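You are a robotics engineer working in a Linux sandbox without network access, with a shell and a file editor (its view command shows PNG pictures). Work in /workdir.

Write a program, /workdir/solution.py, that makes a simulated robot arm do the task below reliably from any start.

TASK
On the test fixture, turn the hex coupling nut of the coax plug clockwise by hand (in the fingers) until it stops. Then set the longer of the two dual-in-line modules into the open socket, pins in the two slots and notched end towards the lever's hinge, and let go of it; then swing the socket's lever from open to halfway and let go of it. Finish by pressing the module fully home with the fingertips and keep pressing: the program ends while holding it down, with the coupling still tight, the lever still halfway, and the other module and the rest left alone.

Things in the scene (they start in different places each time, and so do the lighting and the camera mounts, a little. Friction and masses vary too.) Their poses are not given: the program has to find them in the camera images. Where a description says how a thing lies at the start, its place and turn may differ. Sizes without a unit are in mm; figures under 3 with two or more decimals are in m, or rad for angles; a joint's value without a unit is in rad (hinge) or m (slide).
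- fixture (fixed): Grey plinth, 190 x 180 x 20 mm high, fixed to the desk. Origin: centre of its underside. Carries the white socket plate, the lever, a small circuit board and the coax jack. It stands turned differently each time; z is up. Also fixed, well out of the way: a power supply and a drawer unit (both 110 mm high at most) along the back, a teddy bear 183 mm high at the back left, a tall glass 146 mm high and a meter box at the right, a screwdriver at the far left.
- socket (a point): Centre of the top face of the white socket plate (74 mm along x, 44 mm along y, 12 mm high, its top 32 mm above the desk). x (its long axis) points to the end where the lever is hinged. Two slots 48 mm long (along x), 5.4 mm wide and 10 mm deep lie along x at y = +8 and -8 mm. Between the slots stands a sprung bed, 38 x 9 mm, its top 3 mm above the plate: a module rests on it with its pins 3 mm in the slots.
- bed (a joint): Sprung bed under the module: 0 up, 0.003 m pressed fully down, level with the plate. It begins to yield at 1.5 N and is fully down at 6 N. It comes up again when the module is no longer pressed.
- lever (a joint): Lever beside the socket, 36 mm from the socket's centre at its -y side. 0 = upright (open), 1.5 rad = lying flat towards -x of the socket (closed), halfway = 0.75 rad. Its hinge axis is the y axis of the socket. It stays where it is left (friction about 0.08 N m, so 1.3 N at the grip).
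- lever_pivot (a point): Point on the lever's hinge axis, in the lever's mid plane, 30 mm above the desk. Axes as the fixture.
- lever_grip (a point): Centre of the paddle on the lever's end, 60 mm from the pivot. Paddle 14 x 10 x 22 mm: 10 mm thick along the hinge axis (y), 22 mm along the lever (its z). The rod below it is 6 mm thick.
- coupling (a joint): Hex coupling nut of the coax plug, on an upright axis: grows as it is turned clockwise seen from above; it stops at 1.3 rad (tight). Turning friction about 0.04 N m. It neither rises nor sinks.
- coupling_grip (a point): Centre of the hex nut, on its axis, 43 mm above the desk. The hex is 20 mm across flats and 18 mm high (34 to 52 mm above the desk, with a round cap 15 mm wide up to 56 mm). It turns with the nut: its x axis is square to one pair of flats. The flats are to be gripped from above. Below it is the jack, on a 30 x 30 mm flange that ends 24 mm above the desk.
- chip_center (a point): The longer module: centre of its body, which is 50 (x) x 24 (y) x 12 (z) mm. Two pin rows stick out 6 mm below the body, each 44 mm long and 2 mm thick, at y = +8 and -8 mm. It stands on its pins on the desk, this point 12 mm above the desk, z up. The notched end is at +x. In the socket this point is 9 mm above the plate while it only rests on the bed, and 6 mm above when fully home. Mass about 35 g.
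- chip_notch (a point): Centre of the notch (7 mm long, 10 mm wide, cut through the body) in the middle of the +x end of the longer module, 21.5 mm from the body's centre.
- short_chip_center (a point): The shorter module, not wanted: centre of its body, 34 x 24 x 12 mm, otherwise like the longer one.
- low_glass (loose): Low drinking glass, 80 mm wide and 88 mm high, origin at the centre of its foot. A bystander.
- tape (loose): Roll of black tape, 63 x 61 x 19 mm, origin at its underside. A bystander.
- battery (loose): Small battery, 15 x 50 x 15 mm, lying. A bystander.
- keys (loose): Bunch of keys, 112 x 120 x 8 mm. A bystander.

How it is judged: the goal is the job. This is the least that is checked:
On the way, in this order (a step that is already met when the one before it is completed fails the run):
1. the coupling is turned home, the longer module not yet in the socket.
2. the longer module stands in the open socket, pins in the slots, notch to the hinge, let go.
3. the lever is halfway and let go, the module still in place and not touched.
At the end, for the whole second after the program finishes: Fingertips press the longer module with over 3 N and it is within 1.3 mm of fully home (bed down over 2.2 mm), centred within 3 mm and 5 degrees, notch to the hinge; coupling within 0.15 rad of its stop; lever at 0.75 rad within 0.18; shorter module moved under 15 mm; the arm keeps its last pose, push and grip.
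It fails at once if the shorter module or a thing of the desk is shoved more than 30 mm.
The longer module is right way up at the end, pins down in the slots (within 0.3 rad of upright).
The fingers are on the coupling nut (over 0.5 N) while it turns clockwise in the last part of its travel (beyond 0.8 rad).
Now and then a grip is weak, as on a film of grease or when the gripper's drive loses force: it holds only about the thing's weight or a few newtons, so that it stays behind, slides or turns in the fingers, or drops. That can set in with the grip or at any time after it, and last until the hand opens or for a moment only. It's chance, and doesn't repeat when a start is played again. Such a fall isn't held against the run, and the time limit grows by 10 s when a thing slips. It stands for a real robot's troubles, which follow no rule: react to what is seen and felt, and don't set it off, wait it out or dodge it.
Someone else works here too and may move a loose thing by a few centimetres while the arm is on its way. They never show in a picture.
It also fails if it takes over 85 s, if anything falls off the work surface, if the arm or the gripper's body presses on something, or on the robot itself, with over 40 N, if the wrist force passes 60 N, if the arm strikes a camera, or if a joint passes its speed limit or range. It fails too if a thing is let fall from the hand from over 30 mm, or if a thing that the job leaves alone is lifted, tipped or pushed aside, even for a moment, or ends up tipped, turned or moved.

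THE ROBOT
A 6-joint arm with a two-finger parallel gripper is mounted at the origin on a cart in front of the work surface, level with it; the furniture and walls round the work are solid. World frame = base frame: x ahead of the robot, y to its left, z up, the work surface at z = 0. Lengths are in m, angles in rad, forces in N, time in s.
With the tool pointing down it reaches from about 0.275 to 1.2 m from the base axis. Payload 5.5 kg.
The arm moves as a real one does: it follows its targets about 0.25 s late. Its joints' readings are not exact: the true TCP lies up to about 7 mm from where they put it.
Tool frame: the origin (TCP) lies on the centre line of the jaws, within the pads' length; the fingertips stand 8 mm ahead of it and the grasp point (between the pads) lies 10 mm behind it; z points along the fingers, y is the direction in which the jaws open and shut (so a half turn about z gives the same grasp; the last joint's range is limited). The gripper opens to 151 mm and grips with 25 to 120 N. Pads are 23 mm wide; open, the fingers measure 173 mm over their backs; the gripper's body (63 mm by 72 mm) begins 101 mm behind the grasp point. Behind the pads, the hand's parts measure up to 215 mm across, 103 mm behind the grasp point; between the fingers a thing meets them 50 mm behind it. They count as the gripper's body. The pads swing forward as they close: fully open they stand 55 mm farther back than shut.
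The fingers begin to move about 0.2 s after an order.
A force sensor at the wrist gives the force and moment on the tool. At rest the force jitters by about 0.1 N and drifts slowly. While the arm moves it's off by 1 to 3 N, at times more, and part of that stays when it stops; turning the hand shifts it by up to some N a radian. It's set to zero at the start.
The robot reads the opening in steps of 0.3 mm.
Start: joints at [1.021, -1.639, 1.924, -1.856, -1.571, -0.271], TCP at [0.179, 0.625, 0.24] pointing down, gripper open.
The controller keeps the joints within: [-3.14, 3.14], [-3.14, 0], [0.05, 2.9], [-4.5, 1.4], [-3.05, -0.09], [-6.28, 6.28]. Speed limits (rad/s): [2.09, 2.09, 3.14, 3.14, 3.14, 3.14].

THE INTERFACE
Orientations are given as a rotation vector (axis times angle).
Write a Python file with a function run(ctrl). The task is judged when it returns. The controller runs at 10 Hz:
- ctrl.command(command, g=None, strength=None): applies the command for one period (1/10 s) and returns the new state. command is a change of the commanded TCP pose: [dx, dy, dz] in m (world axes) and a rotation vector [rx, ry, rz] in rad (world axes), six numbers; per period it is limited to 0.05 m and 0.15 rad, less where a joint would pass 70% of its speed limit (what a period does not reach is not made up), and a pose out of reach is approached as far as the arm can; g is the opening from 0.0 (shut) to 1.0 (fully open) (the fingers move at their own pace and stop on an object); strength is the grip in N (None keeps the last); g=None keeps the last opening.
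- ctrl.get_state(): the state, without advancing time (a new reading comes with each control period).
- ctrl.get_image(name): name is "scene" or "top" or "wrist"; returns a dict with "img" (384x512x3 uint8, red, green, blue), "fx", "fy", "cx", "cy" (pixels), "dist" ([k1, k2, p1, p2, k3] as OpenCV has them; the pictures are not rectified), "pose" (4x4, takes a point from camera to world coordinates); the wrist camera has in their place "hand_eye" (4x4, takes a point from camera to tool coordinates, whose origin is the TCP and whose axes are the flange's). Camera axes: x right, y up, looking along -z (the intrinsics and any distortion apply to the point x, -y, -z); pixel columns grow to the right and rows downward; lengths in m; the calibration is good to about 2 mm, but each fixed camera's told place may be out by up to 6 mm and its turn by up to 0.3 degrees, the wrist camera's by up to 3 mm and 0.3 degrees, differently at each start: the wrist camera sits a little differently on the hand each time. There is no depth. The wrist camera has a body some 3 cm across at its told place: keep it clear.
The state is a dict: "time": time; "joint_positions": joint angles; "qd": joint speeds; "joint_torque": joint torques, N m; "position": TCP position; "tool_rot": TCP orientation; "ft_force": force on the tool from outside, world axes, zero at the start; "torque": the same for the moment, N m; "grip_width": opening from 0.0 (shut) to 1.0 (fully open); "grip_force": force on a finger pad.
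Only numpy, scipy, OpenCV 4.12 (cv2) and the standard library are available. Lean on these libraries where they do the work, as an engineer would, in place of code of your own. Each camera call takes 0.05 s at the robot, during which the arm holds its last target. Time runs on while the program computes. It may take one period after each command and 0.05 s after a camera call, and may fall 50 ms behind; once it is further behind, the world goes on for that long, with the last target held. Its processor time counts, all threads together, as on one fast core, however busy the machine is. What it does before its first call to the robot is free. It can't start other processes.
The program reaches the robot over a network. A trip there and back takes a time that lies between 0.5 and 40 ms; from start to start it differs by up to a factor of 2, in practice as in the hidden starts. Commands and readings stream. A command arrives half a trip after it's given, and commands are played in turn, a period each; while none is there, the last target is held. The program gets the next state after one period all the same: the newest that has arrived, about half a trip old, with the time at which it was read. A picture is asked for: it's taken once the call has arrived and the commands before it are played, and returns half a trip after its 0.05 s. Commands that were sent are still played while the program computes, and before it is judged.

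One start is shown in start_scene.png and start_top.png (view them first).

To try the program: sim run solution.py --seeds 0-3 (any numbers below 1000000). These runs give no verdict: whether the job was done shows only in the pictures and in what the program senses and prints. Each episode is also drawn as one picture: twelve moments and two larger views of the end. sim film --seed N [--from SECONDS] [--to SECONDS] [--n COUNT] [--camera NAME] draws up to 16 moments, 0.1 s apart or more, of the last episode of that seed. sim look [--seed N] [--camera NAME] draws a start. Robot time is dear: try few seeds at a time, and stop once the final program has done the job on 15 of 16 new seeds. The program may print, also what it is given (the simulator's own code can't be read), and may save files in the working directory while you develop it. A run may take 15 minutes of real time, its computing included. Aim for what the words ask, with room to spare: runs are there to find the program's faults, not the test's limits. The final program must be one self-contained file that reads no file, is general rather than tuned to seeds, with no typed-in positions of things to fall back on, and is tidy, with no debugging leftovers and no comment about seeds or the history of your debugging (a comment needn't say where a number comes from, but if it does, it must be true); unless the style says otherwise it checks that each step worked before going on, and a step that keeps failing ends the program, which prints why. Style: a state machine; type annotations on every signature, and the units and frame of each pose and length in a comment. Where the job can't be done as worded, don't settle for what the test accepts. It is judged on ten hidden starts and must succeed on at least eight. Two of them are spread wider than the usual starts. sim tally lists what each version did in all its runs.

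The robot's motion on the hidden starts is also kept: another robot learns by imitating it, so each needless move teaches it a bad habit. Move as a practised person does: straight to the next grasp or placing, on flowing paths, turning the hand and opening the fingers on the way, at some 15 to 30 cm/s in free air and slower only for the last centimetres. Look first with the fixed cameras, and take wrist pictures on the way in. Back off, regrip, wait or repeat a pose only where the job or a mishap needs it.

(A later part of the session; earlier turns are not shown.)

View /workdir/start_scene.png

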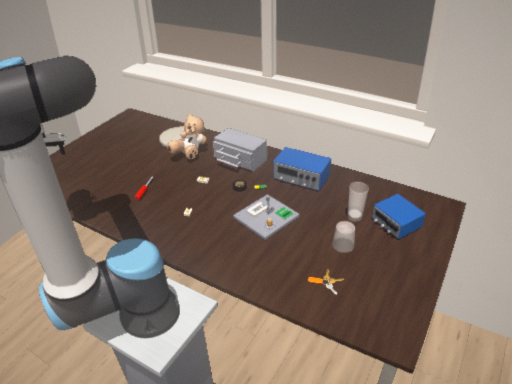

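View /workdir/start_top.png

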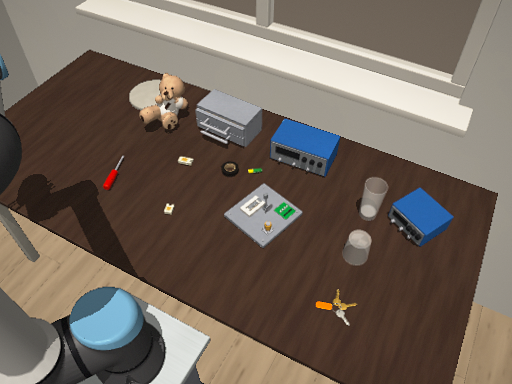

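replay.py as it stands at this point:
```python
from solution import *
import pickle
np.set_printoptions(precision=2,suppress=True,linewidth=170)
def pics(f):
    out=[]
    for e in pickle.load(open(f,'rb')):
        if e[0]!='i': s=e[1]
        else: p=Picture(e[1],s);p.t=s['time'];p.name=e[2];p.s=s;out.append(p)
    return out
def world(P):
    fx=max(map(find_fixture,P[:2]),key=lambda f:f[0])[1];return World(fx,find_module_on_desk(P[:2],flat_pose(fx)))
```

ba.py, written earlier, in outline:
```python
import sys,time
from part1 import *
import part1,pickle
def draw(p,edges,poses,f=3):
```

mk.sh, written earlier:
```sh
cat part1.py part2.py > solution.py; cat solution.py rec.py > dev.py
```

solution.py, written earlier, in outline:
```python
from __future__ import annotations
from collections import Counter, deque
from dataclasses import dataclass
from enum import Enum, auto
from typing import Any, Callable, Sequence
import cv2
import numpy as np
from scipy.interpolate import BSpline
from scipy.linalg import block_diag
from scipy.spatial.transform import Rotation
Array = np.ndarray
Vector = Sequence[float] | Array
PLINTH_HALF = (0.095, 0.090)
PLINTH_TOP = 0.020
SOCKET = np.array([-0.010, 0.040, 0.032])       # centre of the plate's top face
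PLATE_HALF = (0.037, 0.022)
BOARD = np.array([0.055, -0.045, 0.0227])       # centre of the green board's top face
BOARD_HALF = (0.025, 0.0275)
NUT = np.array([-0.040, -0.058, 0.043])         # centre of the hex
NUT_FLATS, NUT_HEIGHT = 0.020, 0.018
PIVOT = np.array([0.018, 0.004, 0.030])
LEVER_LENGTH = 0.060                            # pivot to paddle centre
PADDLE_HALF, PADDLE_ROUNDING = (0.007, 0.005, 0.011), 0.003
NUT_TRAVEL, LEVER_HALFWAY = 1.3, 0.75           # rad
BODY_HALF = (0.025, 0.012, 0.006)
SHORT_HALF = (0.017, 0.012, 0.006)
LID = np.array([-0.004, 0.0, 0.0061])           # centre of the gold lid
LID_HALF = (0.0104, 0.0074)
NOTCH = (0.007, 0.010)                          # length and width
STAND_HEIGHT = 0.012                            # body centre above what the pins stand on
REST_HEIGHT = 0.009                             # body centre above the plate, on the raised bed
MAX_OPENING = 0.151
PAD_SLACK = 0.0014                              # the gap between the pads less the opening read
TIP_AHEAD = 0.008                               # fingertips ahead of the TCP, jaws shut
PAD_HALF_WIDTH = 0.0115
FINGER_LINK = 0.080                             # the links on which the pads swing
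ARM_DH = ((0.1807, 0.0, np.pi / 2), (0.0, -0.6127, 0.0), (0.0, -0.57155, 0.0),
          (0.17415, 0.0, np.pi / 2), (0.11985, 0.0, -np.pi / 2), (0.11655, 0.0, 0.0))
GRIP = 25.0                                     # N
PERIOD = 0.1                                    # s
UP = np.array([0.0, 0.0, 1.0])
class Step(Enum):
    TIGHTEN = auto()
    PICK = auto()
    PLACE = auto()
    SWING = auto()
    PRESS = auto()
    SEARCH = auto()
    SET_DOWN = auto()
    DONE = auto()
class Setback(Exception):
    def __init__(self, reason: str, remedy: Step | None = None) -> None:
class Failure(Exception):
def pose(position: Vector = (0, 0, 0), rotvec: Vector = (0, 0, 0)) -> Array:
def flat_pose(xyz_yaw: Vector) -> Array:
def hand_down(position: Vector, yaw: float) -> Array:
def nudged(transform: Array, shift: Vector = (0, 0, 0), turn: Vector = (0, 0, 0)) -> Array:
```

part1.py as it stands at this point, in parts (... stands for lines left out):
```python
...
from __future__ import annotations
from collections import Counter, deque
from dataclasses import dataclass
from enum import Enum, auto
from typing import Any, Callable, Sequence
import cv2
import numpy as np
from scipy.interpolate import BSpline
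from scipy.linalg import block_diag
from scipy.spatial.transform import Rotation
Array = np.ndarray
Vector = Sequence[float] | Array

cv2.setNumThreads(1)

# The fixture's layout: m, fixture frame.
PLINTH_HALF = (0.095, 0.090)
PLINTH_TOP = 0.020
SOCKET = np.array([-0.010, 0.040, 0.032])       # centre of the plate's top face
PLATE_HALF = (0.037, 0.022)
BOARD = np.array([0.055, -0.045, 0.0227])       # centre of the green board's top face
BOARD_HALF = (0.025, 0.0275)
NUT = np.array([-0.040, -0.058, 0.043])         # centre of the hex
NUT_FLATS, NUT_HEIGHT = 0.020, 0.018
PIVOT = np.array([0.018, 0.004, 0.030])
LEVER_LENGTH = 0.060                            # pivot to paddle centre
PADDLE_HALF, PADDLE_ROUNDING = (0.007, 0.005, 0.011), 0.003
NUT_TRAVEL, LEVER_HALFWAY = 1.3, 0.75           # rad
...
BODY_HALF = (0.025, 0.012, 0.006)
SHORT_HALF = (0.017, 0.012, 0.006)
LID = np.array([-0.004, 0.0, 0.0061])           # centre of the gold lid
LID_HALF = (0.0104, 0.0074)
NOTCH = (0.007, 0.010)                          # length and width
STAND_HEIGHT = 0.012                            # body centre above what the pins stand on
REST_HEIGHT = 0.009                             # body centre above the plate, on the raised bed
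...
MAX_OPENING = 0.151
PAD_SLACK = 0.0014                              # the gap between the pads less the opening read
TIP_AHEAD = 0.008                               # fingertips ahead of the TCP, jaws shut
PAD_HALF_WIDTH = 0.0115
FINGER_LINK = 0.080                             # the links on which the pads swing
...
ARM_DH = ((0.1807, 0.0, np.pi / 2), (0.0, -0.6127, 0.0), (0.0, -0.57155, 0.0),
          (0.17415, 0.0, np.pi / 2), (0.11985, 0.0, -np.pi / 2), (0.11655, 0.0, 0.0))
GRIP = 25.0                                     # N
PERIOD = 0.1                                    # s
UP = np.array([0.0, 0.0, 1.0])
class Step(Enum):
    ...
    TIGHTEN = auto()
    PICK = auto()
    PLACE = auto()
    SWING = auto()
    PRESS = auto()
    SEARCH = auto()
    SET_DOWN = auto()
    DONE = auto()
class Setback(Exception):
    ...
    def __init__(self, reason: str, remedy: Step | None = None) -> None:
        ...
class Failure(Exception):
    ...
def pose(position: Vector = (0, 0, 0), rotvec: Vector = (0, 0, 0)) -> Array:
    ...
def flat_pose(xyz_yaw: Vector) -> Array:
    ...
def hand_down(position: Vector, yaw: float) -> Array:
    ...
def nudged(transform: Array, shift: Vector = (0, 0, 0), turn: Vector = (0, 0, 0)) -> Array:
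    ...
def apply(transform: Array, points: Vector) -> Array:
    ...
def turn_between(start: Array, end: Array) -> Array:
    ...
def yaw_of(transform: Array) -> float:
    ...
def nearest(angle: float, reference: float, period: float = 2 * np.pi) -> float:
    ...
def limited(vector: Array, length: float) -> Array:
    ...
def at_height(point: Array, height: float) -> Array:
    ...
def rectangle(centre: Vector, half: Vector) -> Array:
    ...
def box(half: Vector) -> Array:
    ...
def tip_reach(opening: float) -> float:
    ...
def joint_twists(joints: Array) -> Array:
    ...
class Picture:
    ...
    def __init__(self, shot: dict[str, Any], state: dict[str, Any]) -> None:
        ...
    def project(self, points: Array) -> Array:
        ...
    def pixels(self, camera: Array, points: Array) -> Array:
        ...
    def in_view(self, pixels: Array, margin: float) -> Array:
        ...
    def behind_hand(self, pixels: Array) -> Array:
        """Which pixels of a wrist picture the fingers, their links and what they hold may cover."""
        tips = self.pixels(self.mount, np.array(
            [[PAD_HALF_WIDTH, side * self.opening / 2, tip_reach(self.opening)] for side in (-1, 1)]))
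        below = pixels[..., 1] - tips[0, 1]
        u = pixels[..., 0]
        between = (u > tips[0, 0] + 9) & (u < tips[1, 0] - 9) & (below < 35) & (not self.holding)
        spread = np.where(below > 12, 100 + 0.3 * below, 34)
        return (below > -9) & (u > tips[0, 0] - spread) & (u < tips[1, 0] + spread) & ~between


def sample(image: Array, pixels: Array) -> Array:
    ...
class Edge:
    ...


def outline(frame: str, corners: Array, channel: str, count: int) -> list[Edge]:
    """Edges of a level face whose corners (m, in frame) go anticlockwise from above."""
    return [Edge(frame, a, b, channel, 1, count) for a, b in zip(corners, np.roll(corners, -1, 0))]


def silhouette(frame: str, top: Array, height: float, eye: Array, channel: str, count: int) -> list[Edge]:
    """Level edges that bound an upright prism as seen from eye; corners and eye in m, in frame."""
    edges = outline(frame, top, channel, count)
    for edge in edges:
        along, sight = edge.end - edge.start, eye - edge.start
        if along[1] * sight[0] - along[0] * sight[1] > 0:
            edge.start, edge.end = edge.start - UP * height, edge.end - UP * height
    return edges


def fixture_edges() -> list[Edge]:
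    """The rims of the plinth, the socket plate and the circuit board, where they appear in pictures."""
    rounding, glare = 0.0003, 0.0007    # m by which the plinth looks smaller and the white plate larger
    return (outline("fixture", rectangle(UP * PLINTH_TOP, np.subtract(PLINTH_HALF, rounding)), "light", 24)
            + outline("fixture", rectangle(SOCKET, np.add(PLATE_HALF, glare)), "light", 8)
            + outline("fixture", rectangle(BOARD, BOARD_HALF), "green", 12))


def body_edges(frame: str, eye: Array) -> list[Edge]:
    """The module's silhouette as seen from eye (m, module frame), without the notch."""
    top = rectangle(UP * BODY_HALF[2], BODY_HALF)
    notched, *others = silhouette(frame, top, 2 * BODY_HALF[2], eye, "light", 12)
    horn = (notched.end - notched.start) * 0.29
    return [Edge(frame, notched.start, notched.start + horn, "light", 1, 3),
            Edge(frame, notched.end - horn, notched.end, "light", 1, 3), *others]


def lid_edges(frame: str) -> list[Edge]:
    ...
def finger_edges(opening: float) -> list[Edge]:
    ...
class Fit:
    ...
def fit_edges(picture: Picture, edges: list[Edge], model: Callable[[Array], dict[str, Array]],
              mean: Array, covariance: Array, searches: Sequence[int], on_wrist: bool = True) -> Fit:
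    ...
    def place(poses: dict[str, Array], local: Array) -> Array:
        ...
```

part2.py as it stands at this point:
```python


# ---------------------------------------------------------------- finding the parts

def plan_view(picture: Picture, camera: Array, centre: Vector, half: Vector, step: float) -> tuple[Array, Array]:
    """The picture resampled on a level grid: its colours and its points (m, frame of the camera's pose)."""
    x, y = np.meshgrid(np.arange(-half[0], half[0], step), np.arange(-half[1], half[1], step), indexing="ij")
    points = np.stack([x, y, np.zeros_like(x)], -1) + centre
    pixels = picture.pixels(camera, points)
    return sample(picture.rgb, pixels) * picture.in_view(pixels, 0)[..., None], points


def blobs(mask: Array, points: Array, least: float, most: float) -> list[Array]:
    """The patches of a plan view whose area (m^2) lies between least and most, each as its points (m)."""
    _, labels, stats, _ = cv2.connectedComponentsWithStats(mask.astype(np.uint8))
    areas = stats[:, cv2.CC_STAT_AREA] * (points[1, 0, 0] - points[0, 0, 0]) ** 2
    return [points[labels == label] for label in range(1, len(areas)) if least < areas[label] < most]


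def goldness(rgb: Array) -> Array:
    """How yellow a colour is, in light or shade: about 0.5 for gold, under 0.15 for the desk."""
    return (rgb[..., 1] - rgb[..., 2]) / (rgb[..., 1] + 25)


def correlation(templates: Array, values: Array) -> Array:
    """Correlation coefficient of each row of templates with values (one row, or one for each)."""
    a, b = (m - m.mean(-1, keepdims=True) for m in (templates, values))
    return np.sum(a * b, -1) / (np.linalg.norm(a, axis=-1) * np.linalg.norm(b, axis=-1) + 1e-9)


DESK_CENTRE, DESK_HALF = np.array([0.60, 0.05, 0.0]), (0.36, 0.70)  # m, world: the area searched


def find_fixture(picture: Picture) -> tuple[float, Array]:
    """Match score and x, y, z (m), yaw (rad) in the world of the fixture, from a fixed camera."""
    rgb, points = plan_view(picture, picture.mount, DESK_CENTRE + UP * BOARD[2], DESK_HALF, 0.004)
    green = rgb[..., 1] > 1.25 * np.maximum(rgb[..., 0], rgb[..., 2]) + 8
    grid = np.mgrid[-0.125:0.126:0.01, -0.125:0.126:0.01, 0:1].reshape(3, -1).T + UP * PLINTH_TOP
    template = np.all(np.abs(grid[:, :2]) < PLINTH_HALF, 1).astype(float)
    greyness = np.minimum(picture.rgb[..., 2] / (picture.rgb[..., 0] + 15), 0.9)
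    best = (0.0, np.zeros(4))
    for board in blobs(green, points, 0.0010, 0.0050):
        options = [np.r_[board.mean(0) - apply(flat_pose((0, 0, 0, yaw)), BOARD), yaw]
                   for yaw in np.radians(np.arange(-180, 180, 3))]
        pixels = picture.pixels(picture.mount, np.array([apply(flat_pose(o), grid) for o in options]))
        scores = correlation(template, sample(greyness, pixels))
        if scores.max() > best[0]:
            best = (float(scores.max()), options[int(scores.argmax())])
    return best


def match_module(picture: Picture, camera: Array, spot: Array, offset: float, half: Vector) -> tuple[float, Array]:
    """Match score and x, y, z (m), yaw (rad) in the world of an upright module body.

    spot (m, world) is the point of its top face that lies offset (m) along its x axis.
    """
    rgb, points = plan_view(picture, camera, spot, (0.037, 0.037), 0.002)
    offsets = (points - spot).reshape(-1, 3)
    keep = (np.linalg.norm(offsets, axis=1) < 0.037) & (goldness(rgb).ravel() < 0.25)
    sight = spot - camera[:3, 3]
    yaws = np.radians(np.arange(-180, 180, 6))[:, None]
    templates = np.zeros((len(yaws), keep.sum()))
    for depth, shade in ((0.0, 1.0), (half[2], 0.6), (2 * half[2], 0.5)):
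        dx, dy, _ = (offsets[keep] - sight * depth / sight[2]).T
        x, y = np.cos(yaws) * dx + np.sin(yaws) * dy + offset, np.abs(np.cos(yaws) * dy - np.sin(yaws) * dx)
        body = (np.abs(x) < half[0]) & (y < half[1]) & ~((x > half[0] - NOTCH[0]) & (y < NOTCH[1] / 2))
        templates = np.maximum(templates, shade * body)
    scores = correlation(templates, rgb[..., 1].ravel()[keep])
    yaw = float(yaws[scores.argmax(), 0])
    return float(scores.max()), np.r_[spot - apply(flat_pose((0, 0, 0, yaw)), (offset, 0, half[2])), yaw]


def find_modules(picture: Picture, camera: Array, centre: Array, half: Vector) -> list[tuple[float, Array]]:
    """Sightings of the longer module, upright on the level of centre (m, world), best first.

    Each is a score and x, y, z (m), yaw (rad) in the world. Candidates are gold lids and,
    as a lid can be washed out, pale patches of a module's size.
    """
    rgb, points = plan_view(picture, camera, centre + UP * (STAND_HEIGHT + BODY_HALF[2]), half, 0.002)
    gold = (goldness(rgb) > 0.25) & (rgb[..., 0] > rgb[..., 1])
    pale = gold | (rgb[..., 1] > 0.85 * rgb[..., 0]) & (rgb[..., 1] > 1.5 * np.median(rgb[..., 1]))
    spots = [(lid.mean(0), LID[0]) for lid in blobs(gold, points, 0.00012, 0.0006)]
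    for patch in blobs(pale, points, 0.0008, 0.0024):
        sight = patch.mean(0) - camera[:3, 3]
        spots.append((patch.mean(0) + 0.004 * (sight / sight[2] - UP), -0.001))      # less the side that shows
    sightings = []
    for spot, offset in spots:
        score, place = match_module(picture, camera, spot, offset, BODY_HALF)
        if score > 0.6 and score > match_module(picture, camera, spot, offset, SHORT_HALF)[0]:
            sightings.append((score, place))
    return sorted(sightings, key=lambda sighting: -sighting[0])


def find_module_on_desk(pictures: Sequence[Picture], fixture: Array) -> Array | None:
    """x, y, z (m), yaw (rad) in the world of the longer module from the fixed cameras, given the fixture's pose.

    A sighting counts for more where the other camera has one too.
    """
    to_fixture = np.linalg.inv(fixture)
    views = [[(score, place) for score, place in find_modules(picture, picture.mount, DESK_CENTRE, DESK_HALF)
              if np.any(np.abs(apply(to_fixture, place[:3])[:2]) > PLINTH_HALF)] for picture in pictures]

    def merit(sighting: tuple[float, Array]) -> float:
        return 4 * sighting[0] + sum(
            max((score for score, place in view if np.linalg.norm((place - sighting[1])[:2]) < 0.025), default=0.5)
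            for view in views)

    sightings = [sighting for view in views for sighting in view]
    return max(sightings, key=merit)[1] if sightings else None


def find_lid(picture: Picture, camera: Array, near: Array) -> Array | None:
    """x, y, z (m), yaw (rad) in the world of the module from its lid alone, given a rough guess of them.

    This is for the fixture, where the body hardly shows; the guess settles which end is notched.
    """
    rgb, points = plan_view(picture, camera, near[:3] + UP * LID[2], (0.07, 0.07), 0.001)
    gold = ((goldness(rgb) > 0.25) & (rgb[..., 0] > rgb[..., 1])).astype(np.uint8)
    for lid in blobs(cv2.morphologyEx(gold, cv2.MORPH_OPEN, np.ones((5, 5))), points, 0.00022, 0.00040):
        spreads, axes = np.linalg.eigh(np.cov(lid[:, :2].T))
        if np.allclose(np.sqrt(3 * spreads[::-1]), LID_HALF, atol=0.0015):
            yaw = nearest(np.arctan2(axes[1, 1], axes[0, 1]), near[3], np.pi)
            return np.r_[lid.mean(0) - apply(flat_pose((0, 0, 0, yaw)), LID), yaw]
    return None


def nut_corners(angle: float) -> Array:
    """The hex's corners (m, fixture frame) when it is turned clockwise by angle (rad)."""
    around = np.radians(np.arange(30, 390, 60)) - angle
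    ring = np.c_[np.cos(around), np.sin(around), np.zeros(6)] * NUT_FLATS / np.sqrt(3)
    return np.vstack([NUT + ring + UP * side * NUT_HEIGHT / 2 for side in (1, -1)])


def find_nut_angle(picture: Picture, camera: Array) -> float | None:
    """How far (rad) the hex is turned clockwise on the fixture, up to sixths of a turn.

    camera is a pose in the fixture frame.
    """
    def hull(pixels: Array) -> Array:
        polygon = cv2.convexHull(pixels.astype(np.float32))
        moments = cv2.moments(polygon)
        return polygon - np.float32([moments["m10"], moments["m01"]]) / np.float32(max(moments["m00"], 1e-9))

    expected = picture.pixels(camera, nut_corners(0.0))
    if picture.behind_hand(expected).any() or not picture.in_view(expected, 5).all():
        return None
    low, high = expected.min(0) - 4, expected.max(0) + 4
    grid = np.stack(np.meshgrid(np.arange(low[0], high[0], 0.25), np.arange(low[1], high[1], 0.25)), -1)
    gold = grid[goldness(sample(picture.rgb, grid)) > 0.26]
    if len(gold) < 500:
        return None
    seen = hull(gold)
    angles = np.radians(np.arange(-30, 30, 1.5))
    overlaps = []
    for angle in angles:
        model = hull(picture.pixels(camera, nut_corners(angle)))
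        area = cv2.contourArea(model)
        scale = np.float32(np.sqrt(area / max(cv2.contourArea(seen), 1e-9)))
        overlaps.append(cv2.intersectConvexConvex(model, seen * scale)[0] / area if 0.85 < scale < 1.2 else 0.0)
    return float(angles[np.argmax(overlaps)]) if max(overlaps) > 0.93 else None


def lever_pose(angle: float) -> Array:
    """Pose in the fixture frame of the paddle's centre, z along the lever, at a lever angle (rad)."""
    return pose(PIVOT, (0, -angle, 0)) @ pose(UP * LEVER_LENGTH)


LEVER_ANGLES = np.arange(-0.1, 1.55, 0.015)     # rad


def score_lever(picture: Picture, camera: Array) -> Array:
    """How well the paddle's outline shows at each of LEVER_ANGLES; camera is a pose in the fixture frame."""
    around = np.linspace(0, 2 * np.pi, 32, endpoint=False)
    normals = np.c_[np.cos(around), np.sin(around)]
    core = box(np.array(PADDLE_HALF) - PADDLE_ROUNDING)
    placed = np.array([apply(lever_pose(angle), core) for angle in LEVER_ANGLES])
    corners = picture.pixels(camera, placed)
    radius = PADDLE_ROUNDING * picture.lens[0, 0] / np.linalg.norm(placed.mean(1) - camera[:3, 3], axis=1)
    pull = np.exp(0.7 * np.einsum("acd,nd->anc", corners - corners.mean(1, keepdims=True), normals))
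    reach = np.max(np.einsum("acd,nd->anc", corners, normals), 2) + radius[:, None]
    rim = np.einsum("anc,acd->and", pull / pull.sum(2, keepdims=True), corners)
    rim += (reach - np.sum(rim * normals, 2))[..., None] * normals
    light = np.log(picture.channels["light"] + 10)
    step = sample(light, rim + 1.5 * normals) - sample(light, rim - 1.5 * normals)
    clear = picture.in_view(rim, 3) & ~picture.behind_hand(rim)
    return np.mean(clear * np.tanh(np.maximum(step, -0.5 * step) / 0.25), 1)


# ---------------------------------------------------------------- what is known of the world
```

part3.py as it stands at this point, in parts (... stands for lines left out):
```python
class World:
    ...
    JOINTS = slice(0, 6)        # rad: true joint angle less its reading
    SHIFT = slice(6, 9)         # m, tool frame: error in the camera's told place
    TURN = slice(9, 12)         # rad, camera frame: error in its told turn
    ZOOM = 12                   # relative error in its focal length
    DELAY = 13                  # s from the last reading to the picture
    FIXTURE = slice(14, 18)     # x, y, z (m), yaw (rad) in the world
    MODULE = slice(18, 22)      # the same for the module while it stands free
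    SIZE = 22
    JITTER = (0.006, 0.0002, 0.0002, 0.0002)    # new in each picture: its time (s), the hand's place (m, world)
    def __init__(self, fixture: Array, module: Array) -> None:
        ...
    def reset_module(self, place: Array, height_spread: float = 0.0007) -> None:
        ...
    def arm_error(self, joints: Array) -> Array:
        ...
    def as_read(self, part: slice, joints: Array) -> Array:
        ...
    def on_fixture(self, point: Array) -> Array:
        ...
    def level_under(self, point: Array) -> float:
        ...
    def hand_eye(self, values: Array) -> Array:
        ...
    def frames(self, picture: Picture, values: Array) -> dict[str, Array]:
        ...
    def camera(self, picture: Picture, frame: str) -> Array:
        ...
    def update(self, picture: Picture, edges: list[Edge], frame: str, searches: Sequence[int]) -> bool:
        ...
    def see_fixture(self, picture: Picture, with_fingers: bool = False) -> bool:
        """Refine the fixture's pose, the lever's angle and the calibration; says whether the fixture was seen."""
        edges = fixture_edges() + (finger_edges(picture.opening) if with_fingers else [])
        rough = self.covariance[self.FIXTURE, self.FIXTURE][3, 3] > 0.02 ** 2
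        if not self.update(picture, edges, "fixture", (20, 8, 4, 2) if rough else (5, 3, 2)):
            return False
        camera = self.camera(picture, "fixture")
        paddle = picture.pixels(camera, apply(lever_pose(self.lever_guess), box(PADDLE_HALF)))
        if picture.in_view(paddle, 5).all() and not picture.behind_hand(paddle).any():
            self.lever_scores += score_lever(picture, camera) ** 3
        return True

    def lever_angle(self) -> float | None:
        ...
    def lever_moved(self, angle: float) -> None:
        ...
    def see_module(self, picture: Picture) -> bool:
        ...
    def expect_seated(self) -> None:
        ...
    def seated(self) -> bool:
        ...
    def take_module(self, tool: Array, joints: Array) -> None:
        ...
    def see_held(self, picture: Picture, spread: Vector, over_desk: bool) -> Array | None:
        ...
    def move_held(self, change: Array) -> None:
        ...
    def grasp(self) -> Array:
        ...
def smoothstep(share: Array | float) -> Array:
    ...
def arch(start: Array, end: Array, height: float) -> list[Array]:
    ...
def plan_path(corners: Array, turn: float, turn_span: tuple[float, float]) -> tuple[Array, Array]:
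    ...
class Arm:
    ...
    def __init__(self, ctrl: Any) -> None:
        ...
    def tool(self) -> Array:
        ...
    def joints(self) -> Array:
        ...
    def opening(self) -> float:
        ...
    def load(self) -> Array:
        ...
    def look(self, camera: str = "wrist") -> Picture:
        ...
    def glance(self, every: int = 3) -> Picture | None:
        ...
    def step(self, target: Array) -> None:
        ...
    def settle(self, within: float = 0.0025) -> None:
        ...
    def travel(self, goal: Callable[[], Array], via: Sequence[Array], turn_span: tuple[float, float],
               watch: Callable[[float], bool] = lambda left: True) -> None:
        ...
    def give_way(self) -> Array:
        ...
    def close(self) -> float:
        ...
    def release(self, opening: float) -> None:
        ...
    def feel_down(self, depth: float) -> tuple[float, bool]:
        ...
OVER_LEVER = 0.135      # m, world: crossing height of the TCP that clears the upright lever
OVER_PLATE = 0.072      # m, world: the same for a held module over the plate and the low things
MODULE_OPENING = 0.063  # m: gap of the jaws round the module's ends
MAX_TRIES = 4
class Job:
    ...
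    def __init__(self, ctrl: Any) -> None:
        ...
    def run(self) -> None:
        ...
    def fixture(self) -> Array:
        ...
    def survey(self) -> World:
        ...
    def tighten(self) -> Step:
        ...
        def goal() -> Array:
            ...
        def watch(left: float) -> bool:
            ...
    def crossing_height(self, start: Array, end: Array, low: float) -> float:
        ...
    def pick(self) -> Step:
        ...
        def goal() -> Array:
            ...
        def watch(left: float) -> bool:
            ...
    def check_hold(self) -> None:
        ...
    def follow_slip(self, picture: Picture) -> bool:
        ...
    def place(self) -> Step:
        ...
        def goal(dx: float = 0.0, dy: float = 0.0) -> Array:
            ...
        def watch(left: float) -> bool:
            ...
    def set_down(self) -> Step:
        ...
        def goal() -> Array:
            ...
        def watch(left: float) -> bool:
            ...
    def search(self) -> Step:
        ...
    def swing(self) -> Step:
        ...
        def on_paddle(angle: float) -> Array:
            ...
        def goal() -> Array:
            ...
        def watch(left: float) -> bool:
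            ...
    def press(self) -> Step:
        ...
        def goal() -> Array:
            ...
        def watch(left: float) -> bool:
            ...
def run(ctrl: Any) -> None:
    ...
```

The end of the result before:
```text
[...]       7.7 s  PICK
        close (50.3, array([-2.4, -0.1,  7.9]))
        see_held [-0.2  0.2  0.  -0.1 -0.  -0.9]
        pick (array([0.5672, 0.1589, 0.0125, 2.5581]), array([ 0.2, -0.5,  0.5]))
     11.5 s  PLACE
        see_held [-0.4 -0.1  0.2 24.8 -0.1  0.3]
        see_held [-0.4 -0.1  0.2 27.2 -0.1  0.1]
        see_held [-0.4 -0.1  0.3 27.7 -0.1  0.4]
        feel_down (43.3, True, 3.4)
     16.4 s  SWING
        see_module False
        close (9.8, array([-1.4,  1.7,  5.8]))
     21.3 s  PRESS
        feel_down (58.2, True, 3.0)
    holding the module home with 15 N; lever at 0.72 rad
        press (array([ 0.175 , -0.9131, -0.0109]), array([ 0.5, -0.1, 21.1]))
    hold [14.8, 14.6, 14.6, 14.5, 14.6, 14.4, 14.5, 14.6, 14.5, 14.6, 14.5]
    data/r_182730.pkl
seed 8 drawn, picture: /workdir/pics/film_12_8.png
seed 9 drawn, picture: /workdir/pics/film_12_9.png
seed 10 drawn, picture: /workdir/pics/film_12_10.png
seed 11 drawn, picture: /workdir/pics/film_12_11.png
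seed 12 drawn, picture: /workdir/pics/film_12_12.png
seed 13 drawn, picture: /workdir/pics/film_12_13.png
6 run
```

```bash
cd /workdir; cd data; mv r_181778.pkl s7.pkl; mv r_201071.pkl s25.pkl; mv r_207617.pkl s8.pkl; mv r_208887.pkl s9.pkl; mv r_193877.pkl s10.pkl; mv r_205571.pkl s11.pkl; mv r_201899.pkl s12.pkl; mv r_182730.pkl s13.pkl; cd ..; python3 - <<'E'
import pickle,cv2,numpy as np
ims=[]
for f,ts in (('s9',(3.7,4.5,22.4,24)),('s10',(3.7,4.1,5,9)),('s11',(11.2,13.6,14.8,18.2))):
  log=pickle.load(open(f'data/{f}.pkl','rb'));L=[]
  for e in log:
    if e[0]!='i': t=e[1]['time'];z=e[1]['position'][2]
    elif e[2]=='wrist': L.append((t,z,e[1]['img']))
  for t0 in ts:
    t,z,im=min(L,key=lambda x:abs(x[0]-t0))
    im=cv2.resize(im[90:260,190:360,::-1],None,fx=3,fy=3,interpolation=cv2.INTER_CUBIC);cv2.putText(im,'%s %.1f z%.0f'%(f,t,z*1e3),(4,16),0,.55,(0,0,255),2);ims.append(im)
cv2.imwrite('v.png',np.vstack([np.hstack(ims[i:i+4]) for i in (0,4,8)]))
E
```

View /workdir/v.png

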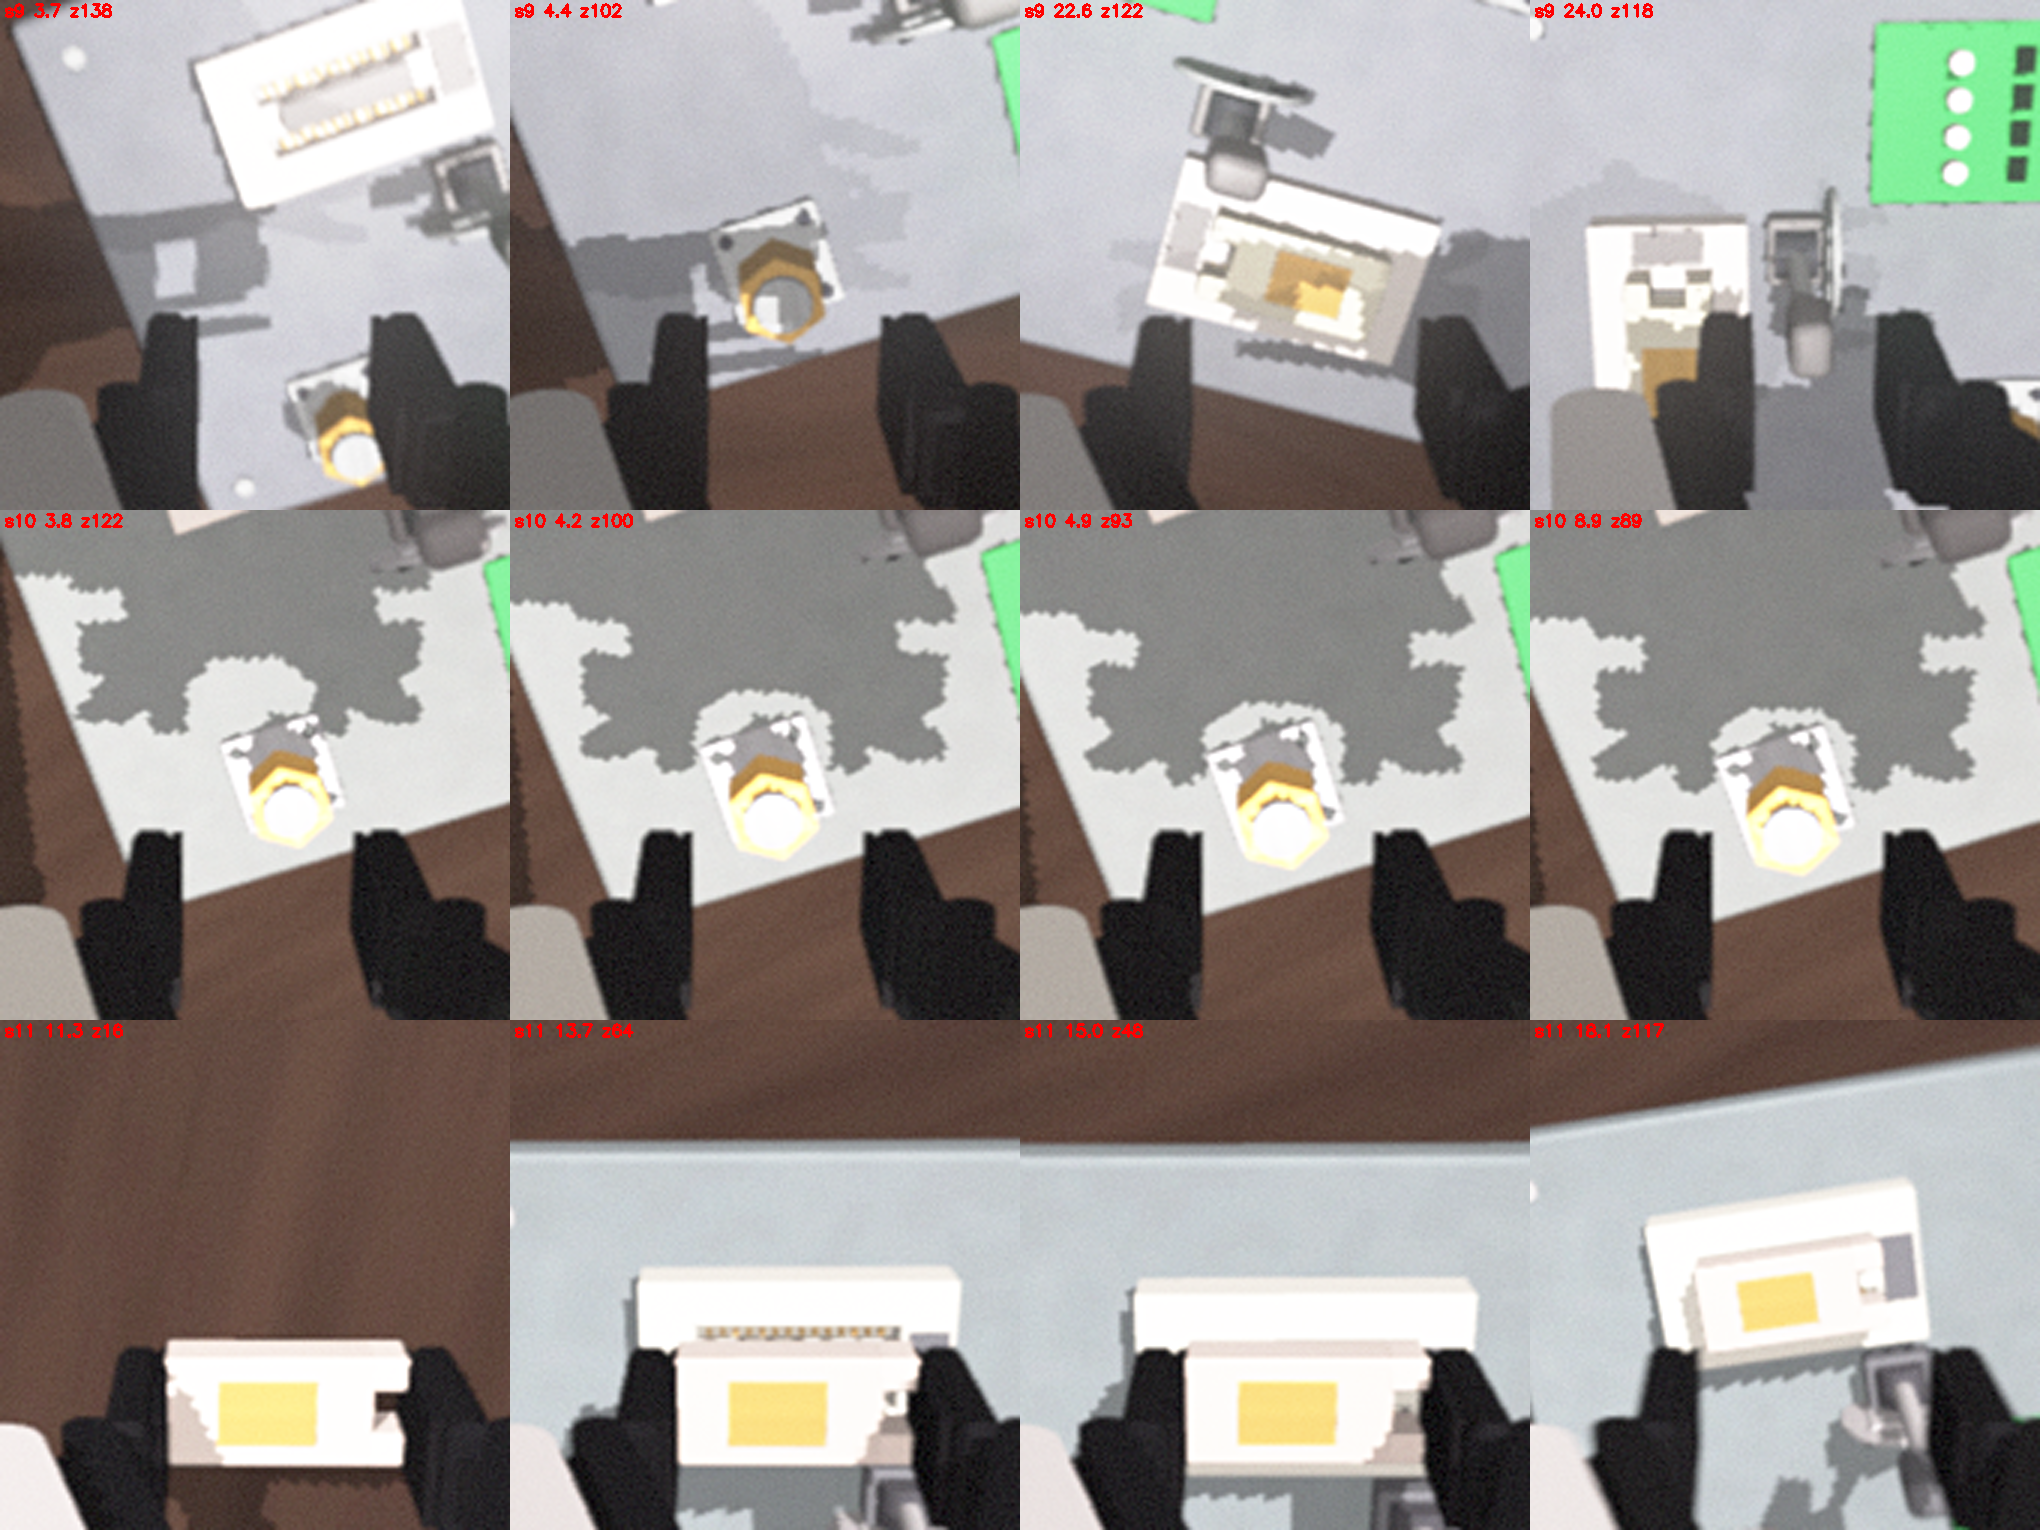

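```bash
cd /workdir; python3 - <<'E'
s=open('part1.py').read()
a=s.index('def silhouette');b=s.index('def body_edges')
s=s[:a]+'''def side_shown(edge: Edge, eye: Array) -> float:
    """How much of the upright face below a level edge shows from eye (m, the edge's frame), as a slope."""
    along, sight = edge.end - edge.start, eye - edge.start
    return float((along[1] * sight[0] - along[0] * sight[1]) / np.linalg.norm(along) / sight[2])


def fixture_edges(eye: Array) -> list[Edge]:
    """The rims of the plinth, its screws, the socket plate and the board, seen from eye (m, fixture frame).

    A rim whose side face shows is left out: the light decides whether its top or its foot stands out.
    """
    rounding, glare = 0.0003, 0.0005    # m by which the plinth looks smaller and the white plate larger
    rims = (outline("fixture", rectangle(UP * PLINTH_TOP, np.subtract(PLINTH_HALF, rounding)), "light", 24)
            + outline("fixture", rectangle(SOCKET, np.add(PLATE_HALF, glare)), "light", 8))
    edges = [edge for edge in rims if side_shown(edge, eye) < 0.02]
    for screw in rectangle(UP * SCREWS[2], SCREWS):
        edges += outline("fixture", screw + polygon(8, SCREW_RADIUS), "light", 1)
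    return edges + outline("fixture", rectangle(BOARD, BOARD_HALF), "green", 12)


'''+s[b:]
s=s.replace('''    top = rectangle(UP * BODY_HALF[2], BODY_HALF)
    notched, *others = silhouette(frame, top, 2 * BODY_HALF[2], eye, "light", 12)
''','''    edges = outline(frame, rectangle(UP * BODY_HALF[2], BODY_HALF), "light", 12)
    for edge in edges:
        if side_shown(edge, eye) > 0:
            edge.start, edge.end = edge.start * (1, 1, -1), edge.end * (1, 1, -1)
    notched, *others = edges
''')
s=s.replace('''def box(''','''def polygon(sides: int, inradius: float, turn: float = 0.0) -> Array:
    """Corners (m) of a level regular polygon about its own centre, anticlockwise, a side facing turn (rad)."""
    around = turn + (np.arange(sides) + 0.5) * 2 * np.pi / sides
    return np.c_[np.cos(around), np.sin(around), np.zeros(sides)] * inradius / np.cos(np.pi / sides)


def box(''',1)
s=s.replace("SOCKET = np","SCREWS, SCREW_RADIUS = (0.081, 0.076, 0.021), 0.0035    # one head at each corner\nSOCKET = np",1)
open('part1.py','w').write(s)
s=open('part2.py').read()
a=s.index('def nut_corners');b=s.index('def lever_pose')
s=s[:a]+'''def find_nut_angle(picture: Picture, camera: Array) -> float | None:
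    """How far (rad) the hex is turned clockwise on the fixture, up to sixths of a turn.

    camera is a pose in the fixture frame.
    """
    angles, zoom = np.radians(np.arange(-30, 30, 1.5)), 4
    corners = np.array([np.vstack([NUT + polygon(6, NUT_FLATS / 2, -angle) + UP * side * NUT_HEIGHT / 2
                                   for side in (1, -1)]) for angle in angles])
    pixels = picture.pixels(camera, corners)
    if picture.behind_hand(pixels).any() or not picture.in_view(pixels, 5).all():
        return None
    low, high = pixels.min((0, 1)), pixels.max((0, 1))
    grid = np.stack(np.meshgrid(*(np.arange(a, b, 1 / zoom) for a, b in zip(low, high))), -1)
    templates = np.zeros((len(angles), *grid.shape[:2]), np.uint8)
    for template, points in zip(templates, pixels):
        cv2.fillConvexPoly(template, cv2.convexHull(np.rint((points - low) * zoom).astype(np.int32)), 1)
    telling = templates.any(0) & ~templates.all(0)
    gold = np.tanh(np.maximum(goldness(sample(picture.rgb, grid)), 0) / 0.3)
    scores = correlation(templates[:, telling].astype(float), gold[telling])
    return float(angles[scores.argmax()]) if scores.max() > 0.3 else None


'''+s[b:]
open('part2.py','w').write(s)
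s=open('part3.py').read()
s=s.replace('''        edges = fixture_edges() + (finger_edges(picture.opening) if with_fingers else [])
''','''        edges = fixture_edges(self.camera(picture, "fixture")[:3, 3])
        edges += finger_edges(picture.opening) if with_fingers else []
''')
open('part3.py','w').write(s)
E
sh mk.sh; cat > t4.py <<'E'
from replay import *
import solution as S,sys,glob
from ba import draw
for f in sorted(glob.glob('data/s*.pkl')):
    P=pics(f);w=world(P);log=pickle.load(open(f,'rb'));C=[e[1] for e in log if e[0]=='c'];send=C[-1]
    W=[p for p in P if p.name=='wrist' and np.linalg.norm(p.tool[:2,3]-w.mean[14:16])<.2]
    tg=next((s['time'] for s in C if s['grip_force']>10),99)
    print(f,[(int(w.see_fixture(p,True)),None if (a:=find_nut_angle(p,w.camera(p,'fixture'))) is None else round(a,2)) for p in W if p.t<min(tg,6)])
    for p in W:
        if p.t>tg: w.see_fixture(p)
    m=np.r_[w.mean,np.zeros(9)];w0=world(P);C=block_diag(w0.covariance,np.eye(9)*.001**2)
    for p in W:
        E=fixture_edges(w.camera(p,'fixture')[:3,3])
        for e in E:
            if e.channel=='green':e.frame='board'
            elif e.count==8:e.frame='plate'
            elif e.count==1:e.frame='s%d%d'%(e.start[0]>0,e.start[1]>0)
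        def model(v):
            fr=w.frames(p,np.r_[v[:22],v[31:]]);F=fr['fixture']
            d=dict(tool=fr['tool'],board=F@pose(UP*v[27]),fixture=F@np.diag([1+v[22]/.095,1+v[22]/.09,1,1]),plate=F@pose(SOCKET+(v[23],v[24],0))@np.diag([1+v[25]/.037,1+v[25]/.022,1,1])@pose(-SOCKET))
            for i in (0,1):
              for j in (0,1):
                c=np.array(SCREWS)*(2*i-1,2*j-1,1);d['s%d%d'%(i,j)]=F@pose(c+v[28:31]*(2*i-1,2*j-1,1))@np.diag([1+v[26]/.0035]*2+[1,1])@pose(-c)
            return d
        if p.t<tg:E+=finger_edges(p.opening)
        r=fit_edges(p,E,model,np.r_[m,0,0,0,0],block_diag(C,np.diag(w.JITTER)**2),(5,3,2))
        if r.support['fixture']>.6: m,C=r.mean[:31],r.covariance[:31,:31]
    w.mean=m[:22]
    print('   HE',m[6:9]*1e3,'f',(m[12]*1e3).round(1),'plinth,plate xy swell,screw r,boardz,screw xyz',m[22:]*1e3,'press',1e3*((np.linalg.inv(w.as_read(World.FIXTURE,send['joint_positions']))@pose(send['position']))[:3,3]-SOCKET))
E
python3 t4.py
```

```text
data/s10.pkl [(1, None), (1, None), (1, 0.03), (1, 0.03), (1, None), (1, None), (1, None), (1, None)]
   HE [ 1.64  1.03 -2.77] f 0.7 plinth,plate xy swell,screw r,boardz,screw xyz [-0.16  0.21 -0.14 -0.09 -0.5   0.2  -1.14 -1.11  2.56] press [-29.86 -98.69  54.64]
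data/s11.pkl [(0, None), (0, None), (1, None), (1, 0.1)]
   HE [ 2.61 -0.45 -2.66] f 1.3 plinth,plate xy swell,screw r,boardz,screw xyz [ 0.28  0.42 -0.49  0.7  -0.36  0.25 -0.64 -0.96  1.55] press [ 0.59  1.27 21.4 ]
data/s12.pkl [(1, None), (1, None), (1, 0.29), (1, 0.26)]
   HE [-0.93 -0.95 -0.1 ] f 2.3 plinth,plate xy swell,screw r,boardz,screw xyz [-0.05  0.23 -0.18  0.16 -0.57  0.23 -0.71 -0.78  1.72] press [ 0.43 -0.15 21.09]
data/s13.pkl [(1, None), (1, None), (1, 0.08), (1, 0.08)]
   HE [ 0.36 -1.46 -0.22] f 1.2 plinth,plate xy swell,screw r,boardz,screw xyz [-0.07  0.24  0.13  0.23 -0.51  0.02 -0.77 -0.81  1.46] press [ 0.51  0.04 20.65]
data/s25.pkl [(1, None), (1, None), (1, 0.0), (1, None)]
   HE [ 1.42  1.11 -1.55] f 0.3 plinth,plate xy swell,screw r,boardz,screw xyz [ 0.27 -0.26  0.18  0.29 -0.52  0.53 -0.22 -0.54  1.08] press [ 0.33 -0.   21.34]
data/s7.pkl [(1, None), (1, None), (1, 0.18), (1, None)]
   HE [-0.12  0.67 -1.27] f 1.4 plinth,plate xy swell,screw r,boardz,screw xyz [-0.14  0.26 -0.24  0.25 -0.74 -0.04 -0.67 -0.81  1.31] press [ 0.48 -0.   20.56]
data/s8.pkl [(1, None), (1, None), (1, 0.21), (1, None)]
   HE [ 0.18  0.52 -0.17] f -0.4 plinth,plate xy swell,screw r,boardz,screw xyz [-0.41  0.12 -0.21  0.24 -0.19 -0.2  -0.81 -0.97  1.33] press [ 0.49 -0.29 20.62]
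data/s9.pkl [(1, None), (1, None), (1, 0.08), (1, 0.03), (1, 0.13), (1, 0.13), (1, 0.13), (1, 0.13)]
   HE [ 0.34 -1.83 -0.51] f 0.8 plinth,plate xy swell,screw r,boardz,screw xyz [-0.46  0.13 -0.13  0.1  -0.49 -0.17 -1.02 -0.98  1.79] press [ 27.15 -36.21  78.76]
```

```bash
cd /workdir; sed -i 's/(0.081, 0.076, 0.021), 0.0035    #/(0.080, 0.075, 0.0228), 0.003   #/; s/-0.045, 0.0227/-0.045, 0.0228/; s/glare = 0.0003, 0.0005/glare = 0.0004, 0.0007/; s/tips\[0, 0\] + 9) & (u < tips\[1, 0\] - 9)/tips[0, 0] + 6) \& (u < tips[1, 0] - 6)/' part1.py; sh mk.sh; cat > t5.py <<'E'
from replay import *
import solution as S,sys,glob,copy
for f in sorted(glob.glob(sys.argv[1])):
    P=pics(f);w=world(P);log=pickle.load(open(f,'rb'));C=[e[1] for e in log if e[0]=='c'];send=C[-1]
    W=[p for p in P if p.name=='wrist' and np.linalg.norm(p.tool[:2,3]-w.mean[14:16])<.2]
    g=next((s for s in C if s['grip_force']>10),None)
    if g is None: continue
    tg=g['time'];pl=[s for s in C if s['grip_force']>10 and s['grip_width']>.3][-1]
    A=[]
    for p in W:
        if p.t<tg and w.see_fixture(p,True): A.append(find_nut_angle(p,w.camera(p,'fixture')))
    w1=copy.deepcopy(w)
    for p in W:
        if tg<p.t<pl['time']: w.see_fixture(p)
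    w2=copy.deepcopy(w);L=[]
    w.expect_seated()
    for p in W:
        if p.t>pl['time']:
            w.see_fixture(p)
            if p.t<pl['time']+3: L.append(int(w.see_module(p)))
    T=lambda s:pose(s['position'],s['tool_rot'])
    nut=lambda w,s:1e3*(np.linalg.inv(T(s))@w.as_read(World.FIXTURE,s['joint_positions'])@pose(NUT))[:3,3]
    pt=np.linalg.inv(w.hand_eye(w.mean))[:,3]
    sock=lambda w:1e3*((np.linalg.inv(w.as_read(World.FIXTURE,pl['joint_positions']))@T(pl)@w.hand_eye(w.mean)@pt)[:3]-SOCKET)
    g3=[s for s in C if s['time']>tg+.15][0]
    end=[s for s in C if s['grip_force']>10 and tg<s['time']<tg+4][-1]
    print(f,'nut',nut(w1,g3),nut(w,g3),'F',T(g3)[:3,:3].T@g3['ft_force'],'| sock',sock(w2)-sock(w),sock(w),np.array([a for a in A if a is not None]),round(1.3+turn_between(T(g),T(end))[2],2),L)
E
python3 t5.py 'data/s*.pkl'
```

```text
data/s11.pkl nut [-0.87 -0.05  3.1 ] [-0.21  0.12  1.74] F [ 0.2   2.06 -5.97] | sock [ 0.04  0.07 -0.09] [ 0.2  -0.2   8.51] [0.18 0.13] 0.11 [1, 1, 1, 1]
data/s12.pkl nut [ 0.07 -0.26  1.4 ] [-0.03 -0.13  1.51] F [  1.49  -8.36 -13.46] | sock [-0.05 -0.05 -0.12] [ 0.26 -0.27  7.42] [0.18 0.24] 0.22 [1, 1, 1, 1]
data/s13.pkl nut [0.02 0.43 1.44] [ 0.47 -0.39  0.31] F [  1.86 -14.58 -20.43] | sock [-0.14  0.05 -0.  ] [-0.01  0.12  6.15] [0.1 0.1] 0.03 [1, 1, 1, 0]
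data/s25.pkl nut [-0.08 -0.68  0.31] [ 0.31 -0.03 -1.44] F [ 2.71 -4.82 -8.94] | sock [ 0.32 -0.01 -0.02] [ 0.27 -0.27  5.44] [0. 0.] 0.01 [1, 1, 1, 1]
data/s7.pkl nut [-0.22 -0.3   1.23] [-0.01 -0.02  0.61] F [ 0.03 -2.16 -8.26] | sock [ 0.22 -0.15  0.02] [0.02 0.13 6.59] [0.21 0.18] 0.13 [1, 1, 1, 1]
data/s8.pkl nut [-0.09 -0.38  1.88] [-0.19  0.01  1.92] F [ 2.44 -0.88 -6.66] | sock [ 0.17 -0.08  0.25] [-0.03 -0.48  7.37] [0.16 0.24] 0.15 [1, 1, 1, 0]
data/s9.pkl nut [-0.02 -0.41  1.59] [-0.31 -0.21  2.32] F [ 3.25 -2.2  -9.04] | sock [-0.04 -0.02  0.14] [ 0.23 -0.26  7.43] [0.08 0.1  0.16 0.18 0.13 0.16 0.16 0.16 0.1  0.08 0.1  0.13 0.18] 0.09 [0, 0, 0, 0, 0, 0]
```

```bash
cd /workdir; cat > t6.py <<'E'
from replay import *
P=pics('data/s9.pkl');w=world(P);ims=[]
for p in P[2:]:
    if p.t<12 or p.t>20: w.see_fixture(p)
    if 21.6<p.t<24:
        w.expect_seated();c=w.camera(p,'world');rgb,pts=plan_view(p,c,w.mean[18:21]+UP*LID[2],(.04,.04),.001)
        g=goldness(rgb);print(round(p.t,1),rgb[34:46:3,40].round().tolist())
        ims.append(np.vstack([cv2.resize(rgb[...,::-1].astype(np.uint8),None,fx=4,fy=4),cv2.resize(np.dstack([(g>t)*255 for t in (.15,.25,.35)]).astype(np.uint8),None,fx=4,fy=4,interpolation=0)]))
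cv2.imwrite('v.png',np.hstack(ims))
E
python3 t6.py
```

View /workdir/v.png

```text
22.1 [[246.0, 217.0, 138.0], [246.0, 218.0, 136.0], [247.0, 218.0, 138.0], [250.0, 226.0, 144.0]]
22.6 [[251.0, 226.0, 144.0], [254.0, 231.0, 150.0], [209.0, 172.0, 121.0], [207.0, 170.0, 118.0]]
23.1 [[181.0, 149.0, 104.0], [182.0, 149.0, 104.0], [185.0, 152.0, 105.0], [184.0, 150.0, 104.0]]
23.5 [[78.0, 76.0, 71.0], [81.0, 77.0, 75.0], [79.0, 76.0, 75.0], [83.0, 79.0, 76.0]]
24.0 [[75.0, 72.0, 69.0], [180.0, 146.0, 98.0], [185.0, 152.0, 101.0], [186.0, 152.0, 104.0]]
```

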